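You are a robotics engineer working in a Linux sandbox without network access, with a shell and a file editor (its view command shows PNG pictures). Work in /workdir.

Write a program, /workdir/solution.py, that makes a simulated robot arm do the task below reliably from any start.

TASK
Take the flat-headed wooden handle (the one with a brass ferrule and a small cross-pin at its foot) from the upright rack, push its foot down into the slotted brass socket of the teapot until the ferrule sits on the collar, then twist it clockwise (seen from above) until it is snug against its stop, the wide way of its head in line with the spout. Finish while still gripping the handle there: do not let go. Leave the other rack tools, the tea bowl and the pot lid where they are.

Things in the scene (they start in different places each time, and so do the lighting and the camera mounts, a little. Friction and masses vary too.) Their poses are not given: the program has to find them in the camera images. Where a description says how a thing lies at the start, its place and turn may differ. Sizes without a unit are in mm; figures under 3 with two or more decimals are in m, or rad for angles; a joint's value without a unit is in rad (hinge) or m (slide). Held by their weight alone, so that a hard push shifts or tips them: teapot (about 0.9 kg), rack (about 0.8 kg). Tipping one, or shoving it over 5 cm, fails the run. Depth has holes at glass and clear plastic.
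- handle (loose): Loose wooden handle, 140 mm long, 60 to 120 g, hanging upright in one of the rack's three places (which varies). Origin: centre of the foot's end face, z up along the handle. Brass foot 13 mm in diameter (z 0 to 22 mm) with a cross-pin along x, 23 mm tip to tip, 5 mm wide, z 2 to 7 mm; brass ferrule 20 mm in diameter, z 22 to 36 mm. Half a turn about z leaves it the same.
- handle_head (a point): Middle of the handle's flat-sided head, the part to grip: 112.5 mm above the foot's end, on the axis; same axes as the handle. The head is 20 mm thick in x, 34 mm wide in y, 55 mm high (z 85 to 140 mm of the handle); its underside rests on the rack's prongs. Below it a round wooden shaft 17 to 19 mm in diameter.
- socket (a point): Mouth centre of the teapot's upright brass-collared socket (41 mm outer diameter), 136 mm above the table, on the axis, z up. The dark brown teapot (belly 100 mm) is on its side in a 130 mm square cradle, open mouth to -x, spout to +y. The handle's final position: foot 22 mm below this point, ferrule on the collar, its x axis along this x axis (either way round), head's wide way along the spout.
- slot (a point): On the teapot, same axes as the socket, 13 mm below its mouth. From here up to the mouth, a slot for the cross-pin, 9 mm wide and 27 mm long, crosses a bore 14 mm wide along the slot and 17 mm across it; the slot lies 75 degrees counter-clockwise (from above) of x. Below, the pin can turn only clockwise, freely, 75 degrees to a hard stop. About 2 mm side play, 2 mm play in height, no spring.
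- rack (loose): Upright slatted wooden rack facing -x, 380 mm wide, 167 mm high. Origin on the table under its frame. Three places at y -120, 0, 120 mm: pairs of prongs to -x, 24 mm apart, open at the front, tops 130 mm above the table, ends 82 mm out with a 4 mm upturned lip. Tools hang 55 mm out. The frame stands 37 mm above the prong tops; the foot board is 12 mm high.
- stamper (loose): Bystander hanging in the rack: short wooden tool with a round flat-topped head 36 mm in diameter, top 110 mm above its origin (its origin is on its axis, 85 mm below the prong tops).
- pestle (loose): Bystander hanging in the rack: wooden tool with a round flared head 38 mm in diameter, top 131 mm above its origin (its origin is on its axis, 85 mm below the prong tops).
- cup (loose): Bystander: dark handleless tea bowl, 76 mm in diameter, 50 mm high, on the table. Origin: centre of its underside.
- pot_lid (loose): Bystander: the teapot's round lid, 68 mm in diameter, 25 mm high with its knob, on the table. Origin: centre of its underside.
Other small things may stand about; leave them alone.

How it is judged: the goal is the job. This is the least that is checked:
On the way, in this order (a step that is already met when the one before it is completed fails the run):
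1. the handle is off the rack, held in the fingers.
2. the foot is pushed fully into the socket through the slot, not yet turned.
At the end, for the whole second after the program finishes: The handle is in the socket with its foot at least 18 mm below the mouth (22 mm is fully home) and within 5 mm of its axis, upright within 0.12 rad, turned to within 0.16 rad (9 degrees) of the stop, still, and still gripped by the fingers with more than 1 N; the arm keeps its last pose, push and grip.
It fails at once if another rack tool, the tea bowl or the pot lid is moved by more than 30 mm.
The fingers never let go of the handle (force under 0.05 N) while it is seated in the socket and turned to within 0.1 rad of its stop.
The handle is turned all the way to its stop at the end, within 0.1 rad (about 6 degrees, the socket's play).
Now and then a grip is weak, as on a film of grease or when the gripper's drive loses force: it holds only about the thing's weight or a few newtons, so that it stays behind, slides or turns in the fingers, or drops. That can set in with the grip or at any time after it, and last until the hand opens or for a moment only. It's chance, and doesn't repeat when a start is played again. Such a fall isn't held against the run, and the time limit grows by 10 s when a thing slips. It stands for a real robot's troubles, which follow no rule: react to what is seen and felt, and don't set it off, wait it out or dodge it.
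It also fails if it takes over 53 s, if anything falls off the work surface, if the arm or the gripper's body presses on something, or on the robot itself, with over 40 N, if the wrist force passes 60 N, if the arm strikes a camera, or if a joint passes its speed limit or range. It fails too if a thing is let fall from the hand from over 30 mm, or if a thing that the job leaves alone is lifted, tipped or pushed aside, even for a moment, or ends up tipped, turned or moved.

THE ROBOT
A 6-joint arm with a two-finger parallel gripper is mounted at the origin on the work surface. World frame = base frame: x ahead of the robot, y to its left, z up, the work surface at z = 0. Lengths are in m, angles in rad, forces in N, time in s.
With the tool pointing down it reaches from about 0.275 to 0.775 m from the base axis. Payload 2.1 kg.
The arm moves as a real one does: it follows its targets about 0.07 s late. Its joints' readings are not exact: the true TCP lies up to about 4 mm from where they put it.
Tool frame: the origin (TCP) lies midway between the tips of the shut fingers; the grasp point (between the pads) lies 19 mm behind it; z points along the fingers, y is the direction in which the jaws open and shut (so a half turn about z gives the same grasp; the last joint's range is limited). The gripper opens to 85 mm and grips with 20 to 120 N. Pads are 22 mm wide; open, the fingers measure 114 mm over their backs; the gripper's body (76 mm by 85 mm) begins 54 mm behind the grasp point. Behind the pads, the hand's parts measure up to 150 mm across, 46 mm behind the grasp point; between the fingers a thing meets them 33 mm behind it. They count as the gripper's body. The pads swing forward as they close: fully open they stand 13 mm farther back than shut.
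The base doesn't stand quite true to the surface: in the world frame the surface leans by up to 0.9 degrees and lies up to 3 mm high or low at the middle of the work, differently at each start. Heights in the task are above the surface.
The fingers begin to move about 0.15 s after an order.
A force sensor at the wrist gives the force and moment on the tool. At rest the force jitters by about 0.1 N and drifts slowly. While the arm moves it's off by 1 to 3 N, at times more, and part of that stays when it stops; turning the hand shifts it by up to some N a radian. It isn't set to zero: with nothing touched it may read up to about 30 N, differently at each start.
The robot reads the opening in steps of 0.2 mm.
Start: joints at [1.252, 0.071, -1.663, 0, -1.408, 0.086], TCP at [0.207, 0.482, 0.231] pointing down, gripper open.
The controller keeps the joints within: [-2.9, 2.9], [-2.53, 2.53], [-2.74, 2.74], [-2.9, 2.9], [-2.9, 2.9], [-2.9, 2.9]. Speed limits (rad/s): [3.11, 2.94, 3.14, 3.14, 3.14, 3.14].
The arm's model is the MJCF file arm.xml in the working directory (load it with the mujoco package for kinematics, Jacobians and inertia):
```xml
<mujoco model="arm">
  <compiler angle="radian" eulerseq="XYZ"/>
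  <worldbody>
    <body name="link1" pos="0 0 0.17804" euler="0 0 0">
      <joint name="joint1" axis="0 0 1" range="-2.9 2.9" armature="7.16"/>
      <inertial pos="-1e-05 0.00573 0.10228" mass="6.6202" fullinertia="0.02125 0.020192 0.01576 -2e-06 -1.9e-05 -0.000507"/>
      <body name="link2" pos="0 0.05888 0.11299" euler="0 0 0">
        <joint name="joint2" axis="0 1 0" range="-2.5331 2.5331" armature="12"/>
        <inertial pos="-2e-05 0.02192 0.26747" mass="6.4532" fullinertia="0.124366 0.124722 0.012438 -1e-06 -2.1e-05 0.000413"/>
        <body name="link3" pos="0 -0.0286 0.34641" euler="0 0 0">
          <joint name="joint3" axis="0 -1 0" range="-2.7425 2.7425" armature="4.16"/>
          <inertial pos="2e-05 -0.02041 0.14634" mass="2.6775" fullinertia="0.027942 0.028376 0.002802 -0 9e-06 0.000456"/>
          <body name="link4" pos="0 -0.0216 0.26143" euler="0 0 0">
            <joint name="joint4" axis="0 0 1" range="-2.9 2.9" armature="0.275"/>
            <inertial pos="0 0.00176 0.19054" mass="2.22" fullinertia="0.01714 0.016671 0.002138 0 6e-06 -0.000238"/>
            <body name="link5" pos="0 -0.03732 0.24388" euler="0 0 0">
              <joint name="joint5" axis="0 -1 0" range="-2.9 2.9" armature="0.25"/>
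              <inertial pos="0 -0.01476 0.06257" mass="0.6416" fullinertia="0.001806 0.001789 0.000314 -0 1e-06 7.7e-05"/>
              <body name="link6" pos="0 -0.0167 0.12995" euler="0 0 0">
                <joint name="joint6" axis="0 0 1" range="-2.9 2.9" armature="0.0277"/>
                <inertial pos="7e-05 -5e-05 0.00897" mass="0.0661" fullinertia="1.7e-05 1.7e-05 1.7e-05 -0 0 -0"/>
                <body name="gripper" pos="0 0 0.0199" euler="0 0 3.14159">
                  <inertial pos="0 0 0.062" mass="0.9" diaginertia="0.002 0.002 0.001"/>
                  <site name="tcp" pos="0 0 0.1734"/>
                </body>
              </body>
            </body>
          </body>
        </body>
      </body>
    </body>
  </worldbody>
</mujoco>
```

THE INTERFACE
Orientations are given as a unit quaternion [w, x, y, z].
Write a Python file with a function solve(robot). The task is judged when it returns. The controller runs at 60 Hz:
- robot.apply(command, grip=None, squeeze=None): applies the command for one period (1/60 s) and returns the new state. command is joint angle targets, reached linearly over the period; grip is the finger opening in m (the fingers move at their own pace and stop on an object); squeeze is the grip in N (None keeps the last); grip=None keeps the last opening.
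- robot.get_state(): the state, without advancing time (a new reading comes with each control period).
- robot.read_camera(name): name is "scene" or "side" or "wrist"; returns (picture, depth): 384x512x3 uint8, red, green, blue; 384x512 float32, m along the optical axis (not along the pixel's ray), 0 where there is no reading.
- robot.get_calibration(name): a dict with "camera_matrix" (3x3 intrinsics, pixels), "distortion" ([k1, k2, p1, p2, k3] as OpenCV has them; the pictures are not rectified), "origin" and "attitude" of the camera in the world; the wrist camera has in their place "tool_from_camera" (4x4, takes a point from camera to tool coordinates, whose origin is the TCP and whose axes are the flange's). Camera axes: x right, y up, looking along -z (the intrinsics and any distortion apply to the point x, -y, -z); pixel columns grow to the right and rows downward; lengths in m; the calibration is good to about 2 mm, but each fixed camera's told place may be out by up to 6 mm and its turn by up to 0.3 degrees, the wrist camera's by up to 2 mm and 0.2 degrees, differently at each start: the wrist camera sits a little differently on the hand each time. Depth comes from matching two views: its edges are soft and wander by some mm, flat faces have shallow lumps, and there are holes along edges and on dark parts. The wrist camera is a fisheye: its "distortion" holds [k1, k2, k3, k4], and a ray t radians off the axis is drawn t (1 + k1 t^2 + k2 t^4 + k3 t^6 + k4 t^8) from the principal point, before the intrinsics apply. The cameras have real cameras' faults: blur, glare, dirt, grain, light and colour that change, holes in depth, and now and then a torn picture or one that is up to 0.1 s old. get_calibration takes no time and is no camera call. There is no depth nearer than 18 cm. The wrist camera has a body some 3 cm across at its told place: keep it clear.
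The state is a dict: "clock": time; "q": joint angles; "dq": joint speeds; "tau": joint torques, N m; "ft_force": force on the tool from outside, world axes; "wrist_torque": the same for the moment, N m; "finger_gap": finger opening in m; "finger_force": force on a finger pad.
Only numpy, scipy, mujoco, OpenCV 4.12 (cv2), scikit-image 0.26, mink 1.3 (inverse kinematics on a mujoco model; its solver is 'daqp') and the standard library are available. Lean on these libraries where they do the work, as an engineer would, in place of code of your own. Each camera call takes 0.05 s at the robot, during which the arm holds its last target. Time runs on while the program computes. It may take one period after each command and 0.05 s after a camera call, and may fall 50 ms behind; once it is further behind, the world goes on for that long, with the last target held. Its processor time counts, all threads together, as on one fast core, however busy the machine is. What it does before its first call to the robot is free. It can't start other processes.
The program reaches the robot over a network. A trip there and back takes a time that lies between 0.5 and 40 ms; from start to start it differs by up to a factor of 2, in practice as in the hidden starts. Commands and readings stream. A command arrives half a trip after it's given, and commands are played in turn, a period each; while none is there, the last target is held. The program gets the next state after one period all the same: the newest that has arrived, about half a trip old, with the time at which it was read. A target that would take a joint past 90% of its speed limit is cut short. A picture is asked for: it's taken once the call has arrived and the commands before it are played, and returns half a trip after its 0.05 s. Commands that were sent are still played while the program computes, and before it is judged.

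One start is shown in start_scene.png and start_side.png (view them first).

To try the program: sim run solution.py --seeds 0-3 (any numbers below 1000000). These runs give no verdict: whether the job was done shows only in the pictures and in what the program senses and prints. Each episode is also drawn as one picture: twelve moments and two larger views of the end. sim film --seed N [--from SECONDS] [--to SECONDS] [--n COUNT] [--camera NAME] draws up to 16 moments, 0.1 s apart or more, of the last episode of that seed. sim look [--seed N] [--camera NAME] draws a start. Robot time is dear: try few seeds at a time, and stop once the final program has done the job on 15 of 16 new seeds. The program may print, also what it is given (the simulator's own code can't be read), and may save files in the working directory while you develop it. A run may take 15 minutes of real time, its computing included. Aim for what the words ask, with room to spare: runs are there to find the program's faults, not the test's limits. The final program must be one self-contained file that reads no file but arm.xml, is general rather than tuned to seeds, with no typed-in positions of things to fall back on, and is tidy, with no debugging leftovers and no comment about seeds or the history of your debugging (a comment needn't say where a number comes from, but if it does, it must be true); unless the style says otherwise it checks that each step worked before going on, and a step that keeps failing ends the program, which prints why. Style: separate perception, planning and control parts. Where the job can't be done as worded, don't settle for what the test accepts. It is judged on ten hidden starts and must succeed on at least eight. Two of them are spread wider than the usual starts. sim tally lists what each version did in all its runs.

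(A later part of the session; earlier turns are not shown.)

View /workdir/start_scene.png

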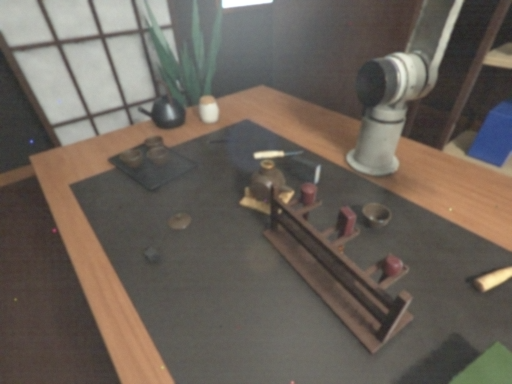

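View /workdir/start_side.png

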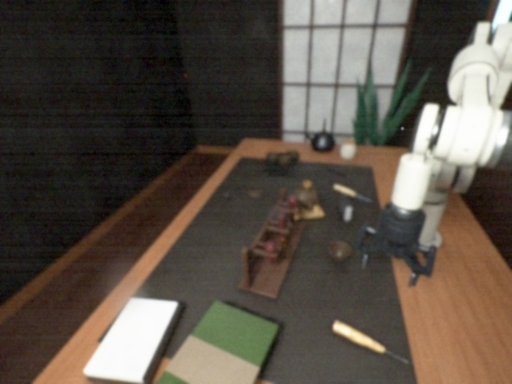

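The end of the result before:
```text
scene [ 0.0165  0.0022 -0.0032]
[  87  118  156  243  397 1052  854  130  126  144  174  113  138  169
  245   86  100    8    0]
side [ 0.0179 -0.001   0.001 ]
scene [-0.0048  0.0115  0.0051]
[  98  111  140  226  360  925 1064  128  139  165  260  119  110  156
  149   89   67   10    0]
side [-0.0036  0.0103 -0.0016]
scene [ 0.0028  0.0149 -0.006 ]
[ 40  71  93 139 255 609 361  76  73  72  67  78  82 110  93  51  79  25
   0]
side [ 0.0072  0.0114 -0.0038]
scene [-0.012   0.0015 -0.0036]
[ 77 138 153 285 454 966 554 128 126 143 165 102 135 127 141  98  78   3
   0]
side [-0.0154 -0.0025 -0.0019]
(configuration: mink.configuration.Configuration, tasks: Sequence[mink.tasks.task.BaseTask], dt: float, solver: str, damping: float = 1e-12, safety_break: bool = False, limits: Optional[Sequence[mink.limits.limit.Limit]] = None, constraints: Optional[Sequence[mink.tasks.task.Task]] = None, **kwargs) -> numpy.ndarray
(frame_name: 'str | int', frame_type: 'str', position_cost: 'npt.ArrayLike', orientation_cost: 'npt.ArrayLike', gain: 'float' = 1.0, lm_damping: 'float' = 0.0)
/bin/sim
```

```bash
cd /workdir; cat > base.py <<'E'
import cv2
import mink
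import mujoco
import numpy as np
from scipy import ndimage, optimize
from scipy.spatial.transform import Rotation
cv2.setNumThreads(1)
DT=1/60
def rot_z(a):
    c,s=np.cos(a),np.sin(a); return np.array([[c,-s,0],[s,c,0],[0,0,1.]])
def pose(R,p):
    T=np.eye(4);T[:3,:3]=R;T[:3,3]=p;return T
def transform(T,P): return P@T[:3,:3].T+T[:3,3]
DOWN=np.diag([1.,-1,-1])
class Kin:
    def __init__(s):
        s.m=mujoco.MjModel.from_xml_path('arm.xml'); s.c=mink.Configuration(s.m)
        s.t=mink.FrameTask('tcp','site',1.,.3); s.lim=[mink.ConfigurationLimit(s.m)]
    def fk(s,q):
        s.c.update(q); return s.c.get_transform_frame_to_world('tcp','site').as_matrix()
    def ik(s,T,q,n=2):
        s.c.update(q); s.t.set_target(mink.SE3.from_matrix(T))
        for _ in range(n):
            s.c.integrate_inplace(mink.solve_ik(s.c,[s.t],1.,'daqp',1e-6,limits=s.lim),1.)
        return s.c.q
def cloud(robot,n):
    im,dep=robot.read_camera(n);c=robot.get_calibration(n);K=c['camera_matrix']
    v,u=np.nonzero(dep>0)
    p=np.stack([(u-K[0,2])/K[0,0],-(v-K[1,2])/K[1,1],-np.ones(len(u))],-1)*dep[v,u,None]
    P=p@Rotation.from_quat(c['attitude'],scalar_first=True).as_matrix().T+c['origin']
    return P[(np.hypot(P[:,0],P[:,1])<.85)&(P[:,0]>.2)&(abs(P[:,1])<.5)]
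def coarse(P):
    T=P[abs(P[:,2])<.03][::5]
    for th in (.015,.008,.004,.004):
        A=np.c_[T[:,:2],np.ones(len(T))]; w=np.linalg.lstsq(A,T[:,2],rcond=None)[0]; T=T[abs(A@w-T[:,2])<th]
    P=P.copy();P[:,2]-=np.c_[P[:,:2],np.ones(len(P))]@w
    Q=P[(P[:,2]>.11)&(P[:,2]<.14)][:,:2]
    best=(0,)
    for a in np.radians(np.arange(-60,60,1.)):
        x=Q@[np.cos(a),np.sin(a)]; h,e=np.histogram(x,np.arange(-.5,1.2,.004));h=np.convolve(h,[1,1,1],'same');i=h.argmax()
        if h[i]>best[0]:best=(h[i],a,e[i]+.002)
    _,a,x=best;L=P@rot_z(a); L[:,0]-=x
    y=L[(abs(L[:,0])<.012)&(L[:,2]>.145)&(L[:,2]<.18),1]; y0=(np.percentile(y,3)+np.percentile(y,97))/2
    rack=rot_z(a)@[x,y0,0];L[:,1]-=y0
    R=P[~((abs(L[:,1])<.21)&(L[:,0]>-.1)&(L[:,0]<.03))]; R=R[(R[:,2]>.115)&(R[:,2]<.145)]
    return w,rack,a,np.median(R,0)
E
cat > ex1.py <<'E'
import pickle,time
def solve(robot):
    k=Kin(); log=[]
    w,rack,a,pot=coarse(cloud(robot,'scene')); print(w,rack,a,pot)
    st={'q':robot.get_state()['q'].copy()}
    cal=robot.get_calibration('wrist'); TC=cal['tool_from_camera']
    def go(p,yaw,dur,grip=None):
        q0=st['q']; g=q0.copy(); g[0]=np.arctan2(p[1],p[0]); g[5]=g[0]-yaw
        q1=k.ik(pose(rot_z(yaw)@DOWN,p),g,20); n=int(dur*60)
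        for i in range(1,n+1):
            s=i/n;s=s**3*(10-15*s+6*s*s);robot.apply(q0+(q1-q0)*s,grip)
        st['q']=q1
        for i in range(20):robot.apply(q1)
    def snap(tag):
        im,d=robot.read_camera('wrist');s=robot.get_state();log.append((tag,im,d,k.fk(s['q'])))
    up=np.array([0,0,1.])
    c=rack+rot_z(a)@[-.055,0,0]
    go(c+rot_z(a)@[-.05,0,.3],a,2);snap('r0')
    go(c+rot_z(a)@[-.12,0,.25],a,1);snap('r1')
    go(c+rot_z(a)@[0,-.02,.25],a+np.pi/2,1.5);snap('r2')
    go(c+rot_z(a)@[0,-.12,.22],a+np.pi/2,1);snap('r3')
    p=pot*[1,1,0]
    go(p+[-.05,0,.26],0,2);snap('p0')
    go(p+[-.075,-.01,.18],0,1);snap('p1')
    go(p+[0,0,.23],-.26,1);snap('p2')
    go(p+[-.01,.075,.18],-1.57,1.5);snap('p3')
    pickle.dump((cal,w,rack,a,pot,log),open(f'data/ex1_{time.time():.2f}.pkl','wb'))
E
cat base.py ex1.py > r.py; sim run r.py --seeds 0-3
cat > v2.py <<'E'
import pickle,glob,cv2,numpy as np
fs=sorted(glob.glob('data/ex1*'))
for nm,sl in (('a',slice(0,4)),('b',slice(4,8))):
    cv2.imwrite(nm+'.png',np.vstack([np.hstack([l[1][...,::-1] for l in pickle.load(open(f,'rb'))[-1][sl]]) for f in fs]))
E
python v2.py
```

View /workdir/a.png

View /workdir/b.png

```text
seed 0: ran (15.49 s, 0.05 s of it while the program computed)
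  peaks (forces smoothed over 0.04 s; joint_speed as a share of its limit): {'wrist_N': 0.68, 'joint_speed': 0.66}
  printed:
    [-0.00508564  0.01147165  0.00761924] [0.60598172 0.23553066 0.        ] 0.017453292519943295 [ 0.5279935  -0.23779754  0.12661541]
seed 1: ran (15.48 s, 0.05 s of it while the program computed)
  peaks (forces smoothed over 0.04 s; joint_speed as a share of its limit): {'wrist_N': 0.68, 'joint_speed': 0.67}
  printed:
    [-0.01214261  0.00158561  0.00241339] [0.50975297 0.19336937 0.        ] 0.06981317007977318 [ 0.56850216 -0.09803001  0.12757485]
seed 2: ran (15.49 s, 0.05 s of it while the program computed)
  peaks (forces smoothed over 0.04 s; joint_speed as a share of its limit): {'wrist_N': 0.66, 'joint_speed': 0.67}
  printed:
    [ 0.00263961  0.01501159 -0.00737658] [0.53445752 0.10257987 0.        ] -0.06981317007977318 [ 0.53962078 -0.2105454   0.12780957]
seed 3: ran (15.48 s, 0.05 s of it while the program computed)
  peaks (forces smoothed over 0.04 s; joint_speed as a share of its limit): {'wrist_N': 0.73, 'joint_speed': 0.65}
  printed:
    [ 0.01627914  0.00218275 -0.01135551] [0.65042241 0.20713083 0.        ] 0.08726646259971647 [ 0.4668996  -0.27477666  0.12741125]
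seed 0 drawn, picture: /workdir/pics/film_8_0.png
seed 1 drawn, picture: /workdir/pics/film_8_1.png
seed 2 drawn, picture: /workdir/pics/film_8_2.png
seed 3 drawn, picture: /workdir/pics/film_8_3.png
4 run
```

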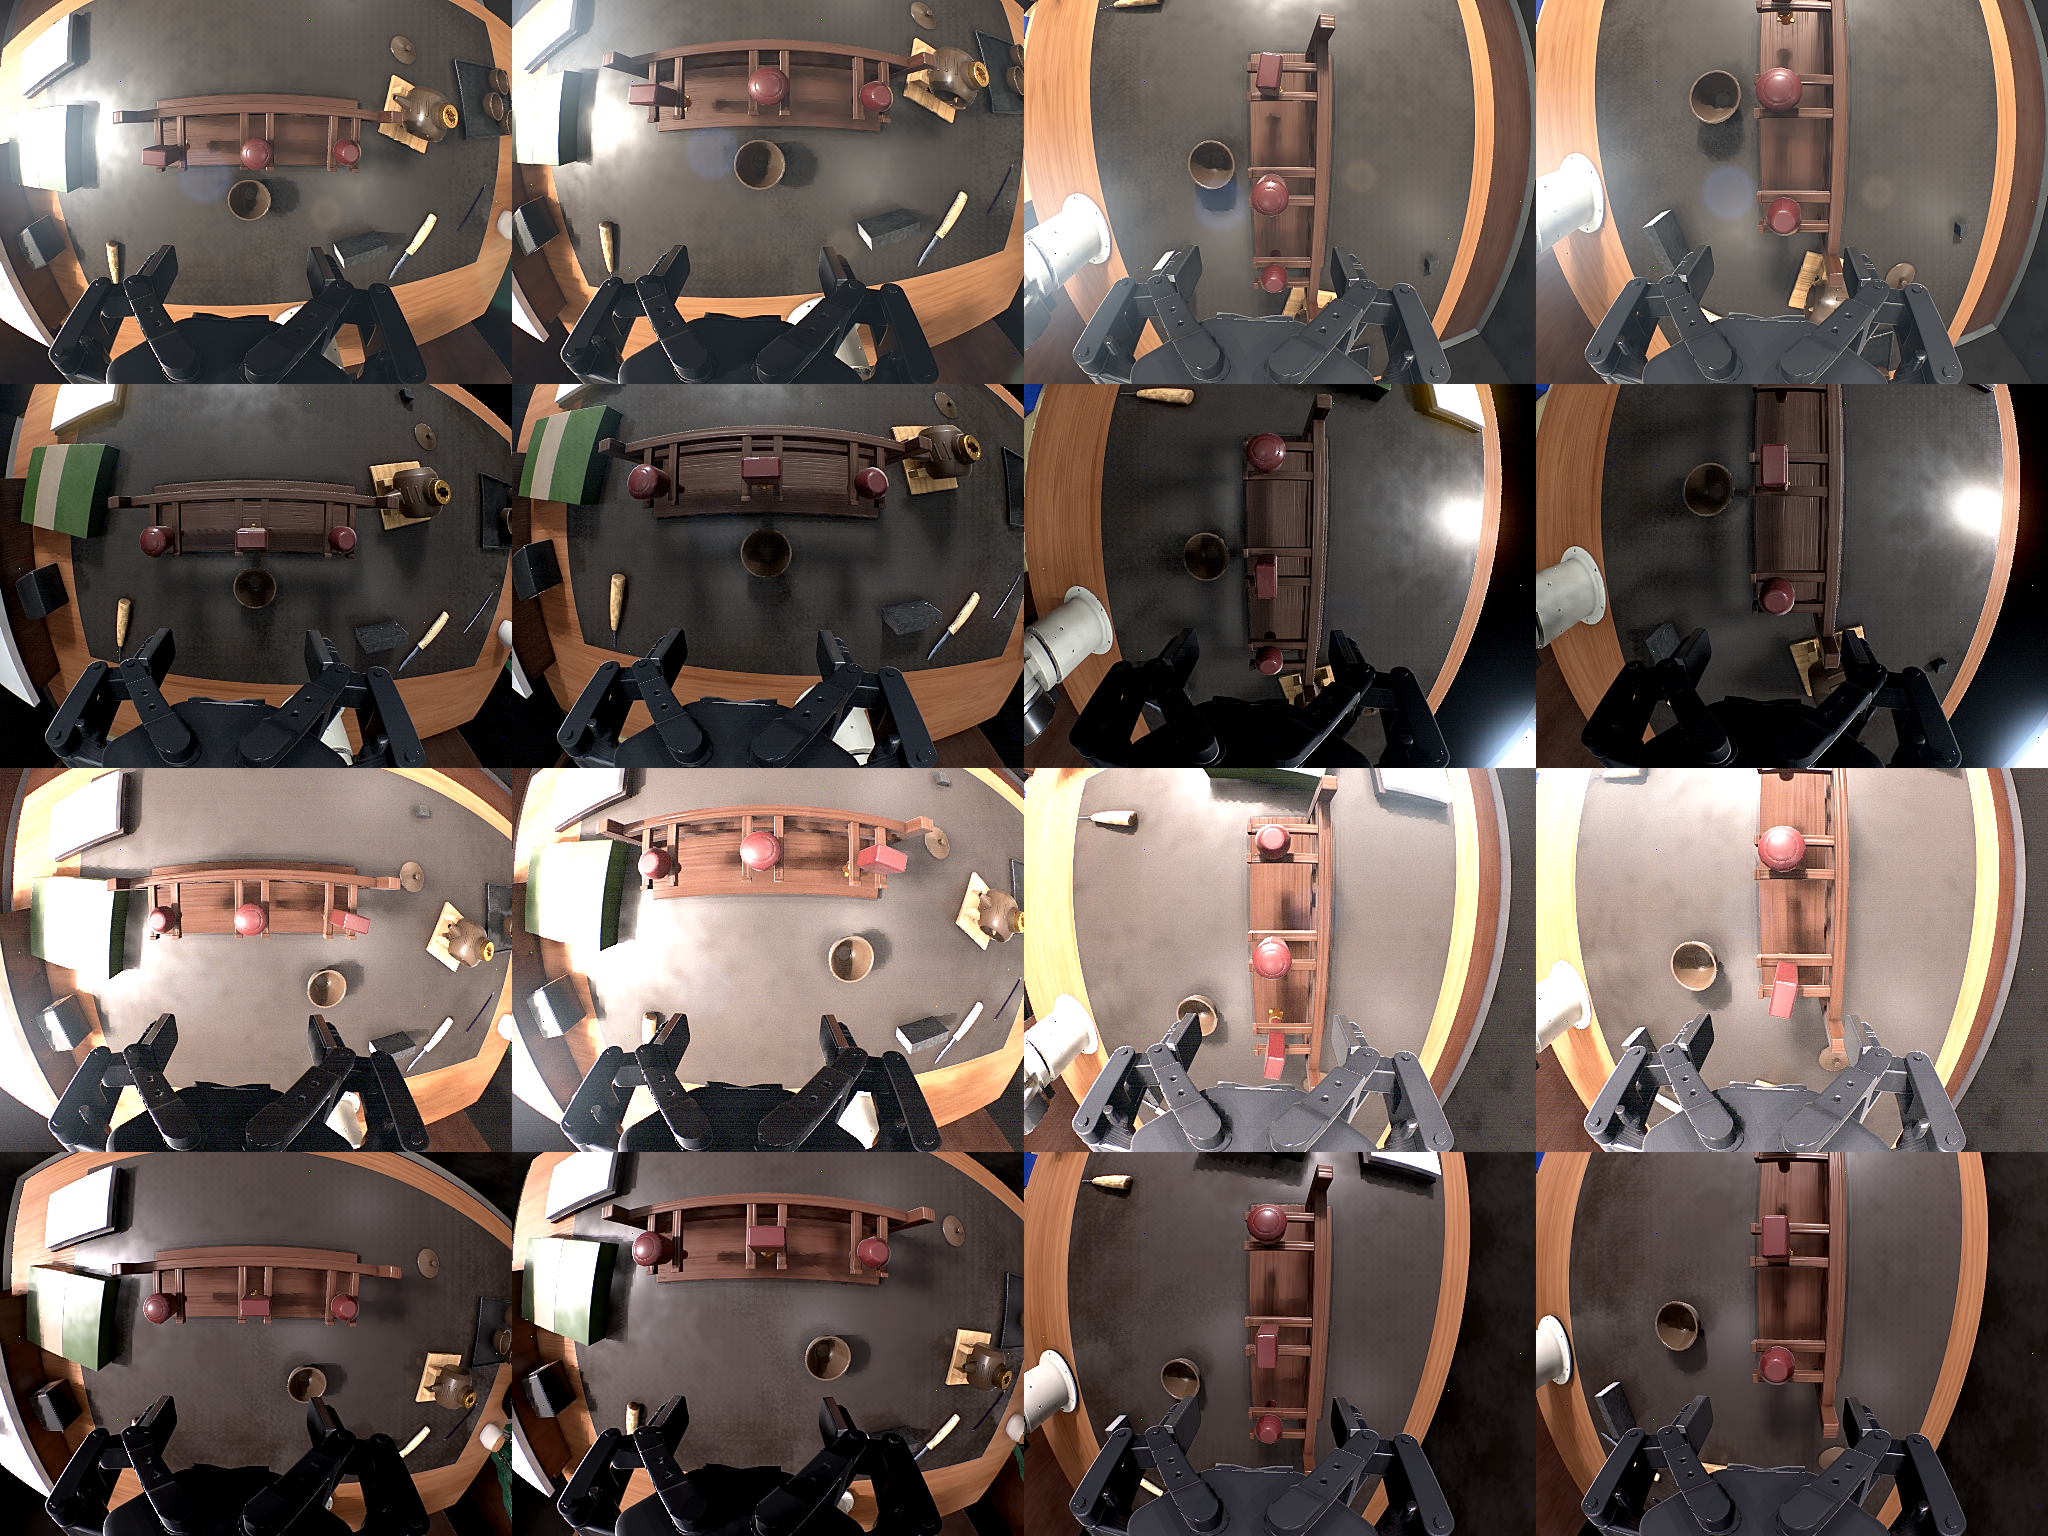

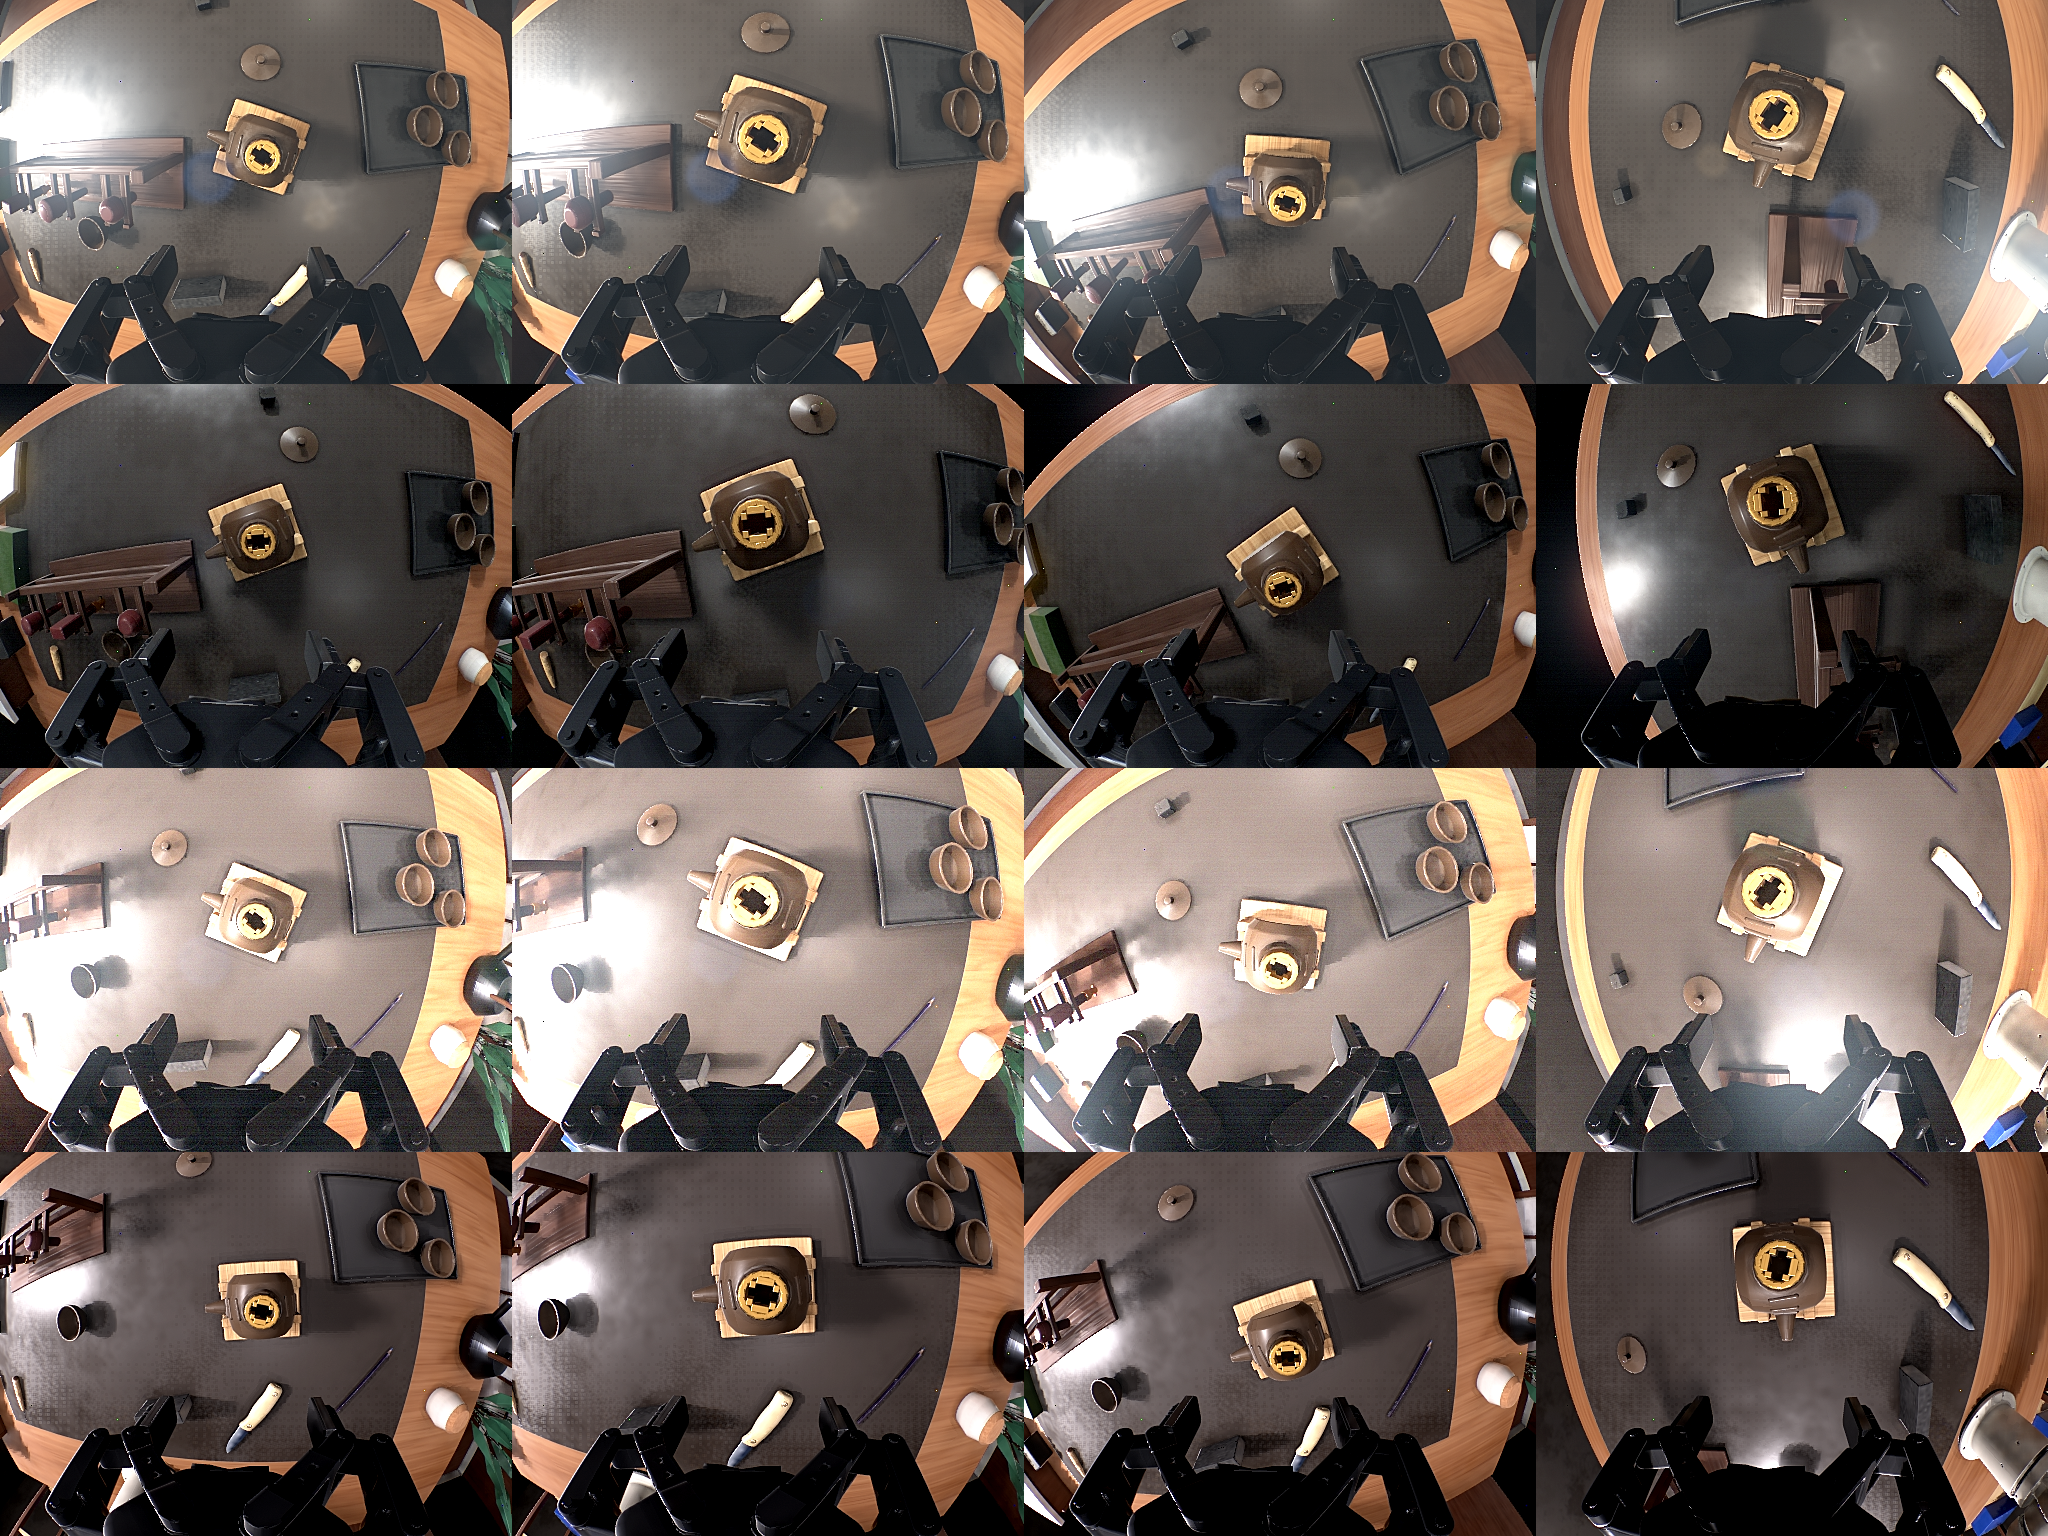

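```bash
cd /workdir; cat > v3.py <<'E'
import pickle,glob,cv2,numpy as np
from base import *
fs=sorted(glob.glob('data/ex1*'))
def proj(cal,T,P):
    C=transform(np.linalg.inv(T@cal['tool_from_camera']),P)*[1,-1,-1]
    return cv2.fisheye.projectPoints(C.reshape(1,-1,3),np.zeros(3),np.zeros(3),cal['camera_matrix'],cal['distortion'])[0].reshape(P.shape[:-1]+(2,)).astype(np.float32)
def cl(cal,T,d):
    v,u=np.nonzero(d>0)
    n=cv2.fisheye.undistortPoints(np.c_[u,v].astype(float)[None],cal['camera_matrix'],cal['distortion'])[0]
    return transform(T@cal['tool_from_camera'],np.c_[n[:,0],-n[:,1],-np.ones(len(n))]*d[v,u,None]),v,u
rows=[];rows2=[]
for f in fs:
    cal,w,rack,a,pot,log=pickle.load(open(f,'rb'))
    r=[];r2=[]
    for tag,im,d,T in log[4:]:
        g=np.arange(-150,150)*.0002
        X,Y=np.meshgrid(pot[0]+g,pot[1]-g);P=np.stack([X,Y,.136+w[0]*X+w[1]*Y+w[2]],-1)
        uv=proj(cal,T,P);r.append(cv2.remap(im[...,::-1],uv,None,cv2.INTER_CUBIC))
        Q,v,u=cl(cal,T,d); h=Q[:,2]-Q[:,:2]@w[:2]-w[2]
        m=np.hypot(*(Q[:,:2]-pot[:2]).T)<.025
        print(tag,np.percentile(h[m],[10,50,90]).round(4) if m.any() else None,m.sum(), np.median(h[abs(h)<.01]).round(4))
    rows.append(np.hstack(r))
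    for tag,im,d,T in log[:3]+log[4:5]:
        Q,v,u=cl(cal,T,d); h=Q[:,2]-Q[:,:2]@w[:2]-w[2]
        H=np.zeros((384,512,3),np.uint8);H[v,u]=cv2.applyColorMap(np.clip((h+.02)/.22*255,0,255).astype(np.uint8)[:,None],cv2.COLORMAP_TURBO)[:,0]
        r2.append(H)
    rows2.append(np.hstack(r2))
cv2.imwrite('a.png',np.vstack(rows));cv2.imwrite('b.png',np.vstack(rows2))
E
python v3.py
```

View /workdir/a.png

View /workdir/b.png

```text
p0 [0.1036 0.1182 0.1407] 1257 0.005
p1 [0.105  0.1184 0.1409] 2162 0.0053
p2 [0.105  0.1256 0.1409] 1396 0.0052
p3 [0.1054 0.118  0.1409] 2036 0.0055
p0 [0.1076 0.1248 0.1395] 1285 0.0038
p1 [0.1073 0.1178 0.1394] 1918 0.0041
p2 [0.1092 0.1263 0.1397] 1504 0.0039
p3 [0.1062 0.1157 0.1388] 1657 0.0041
p0 [0.1046 0.1277 0.1344] 1335 -0.0013
p1 [0.1032 0.1189 0.1344] 1726 -0.0012
p2 [0.1056 0.1297 0.1346] 1481 -0.001
p3 [0.1035 0.1148 0.1338] 1571 -0.0013
p0 [0.1005 0.1153 0.1358] 1212 0.0012
p1 [0.1011 0.1141 0.1358] 2174 0.0011
p2 [0.1011 0.1194 0.136 ] 1360 0.0009
p3 [0.0998 0.1115 0.1357] 2011 0.001
```

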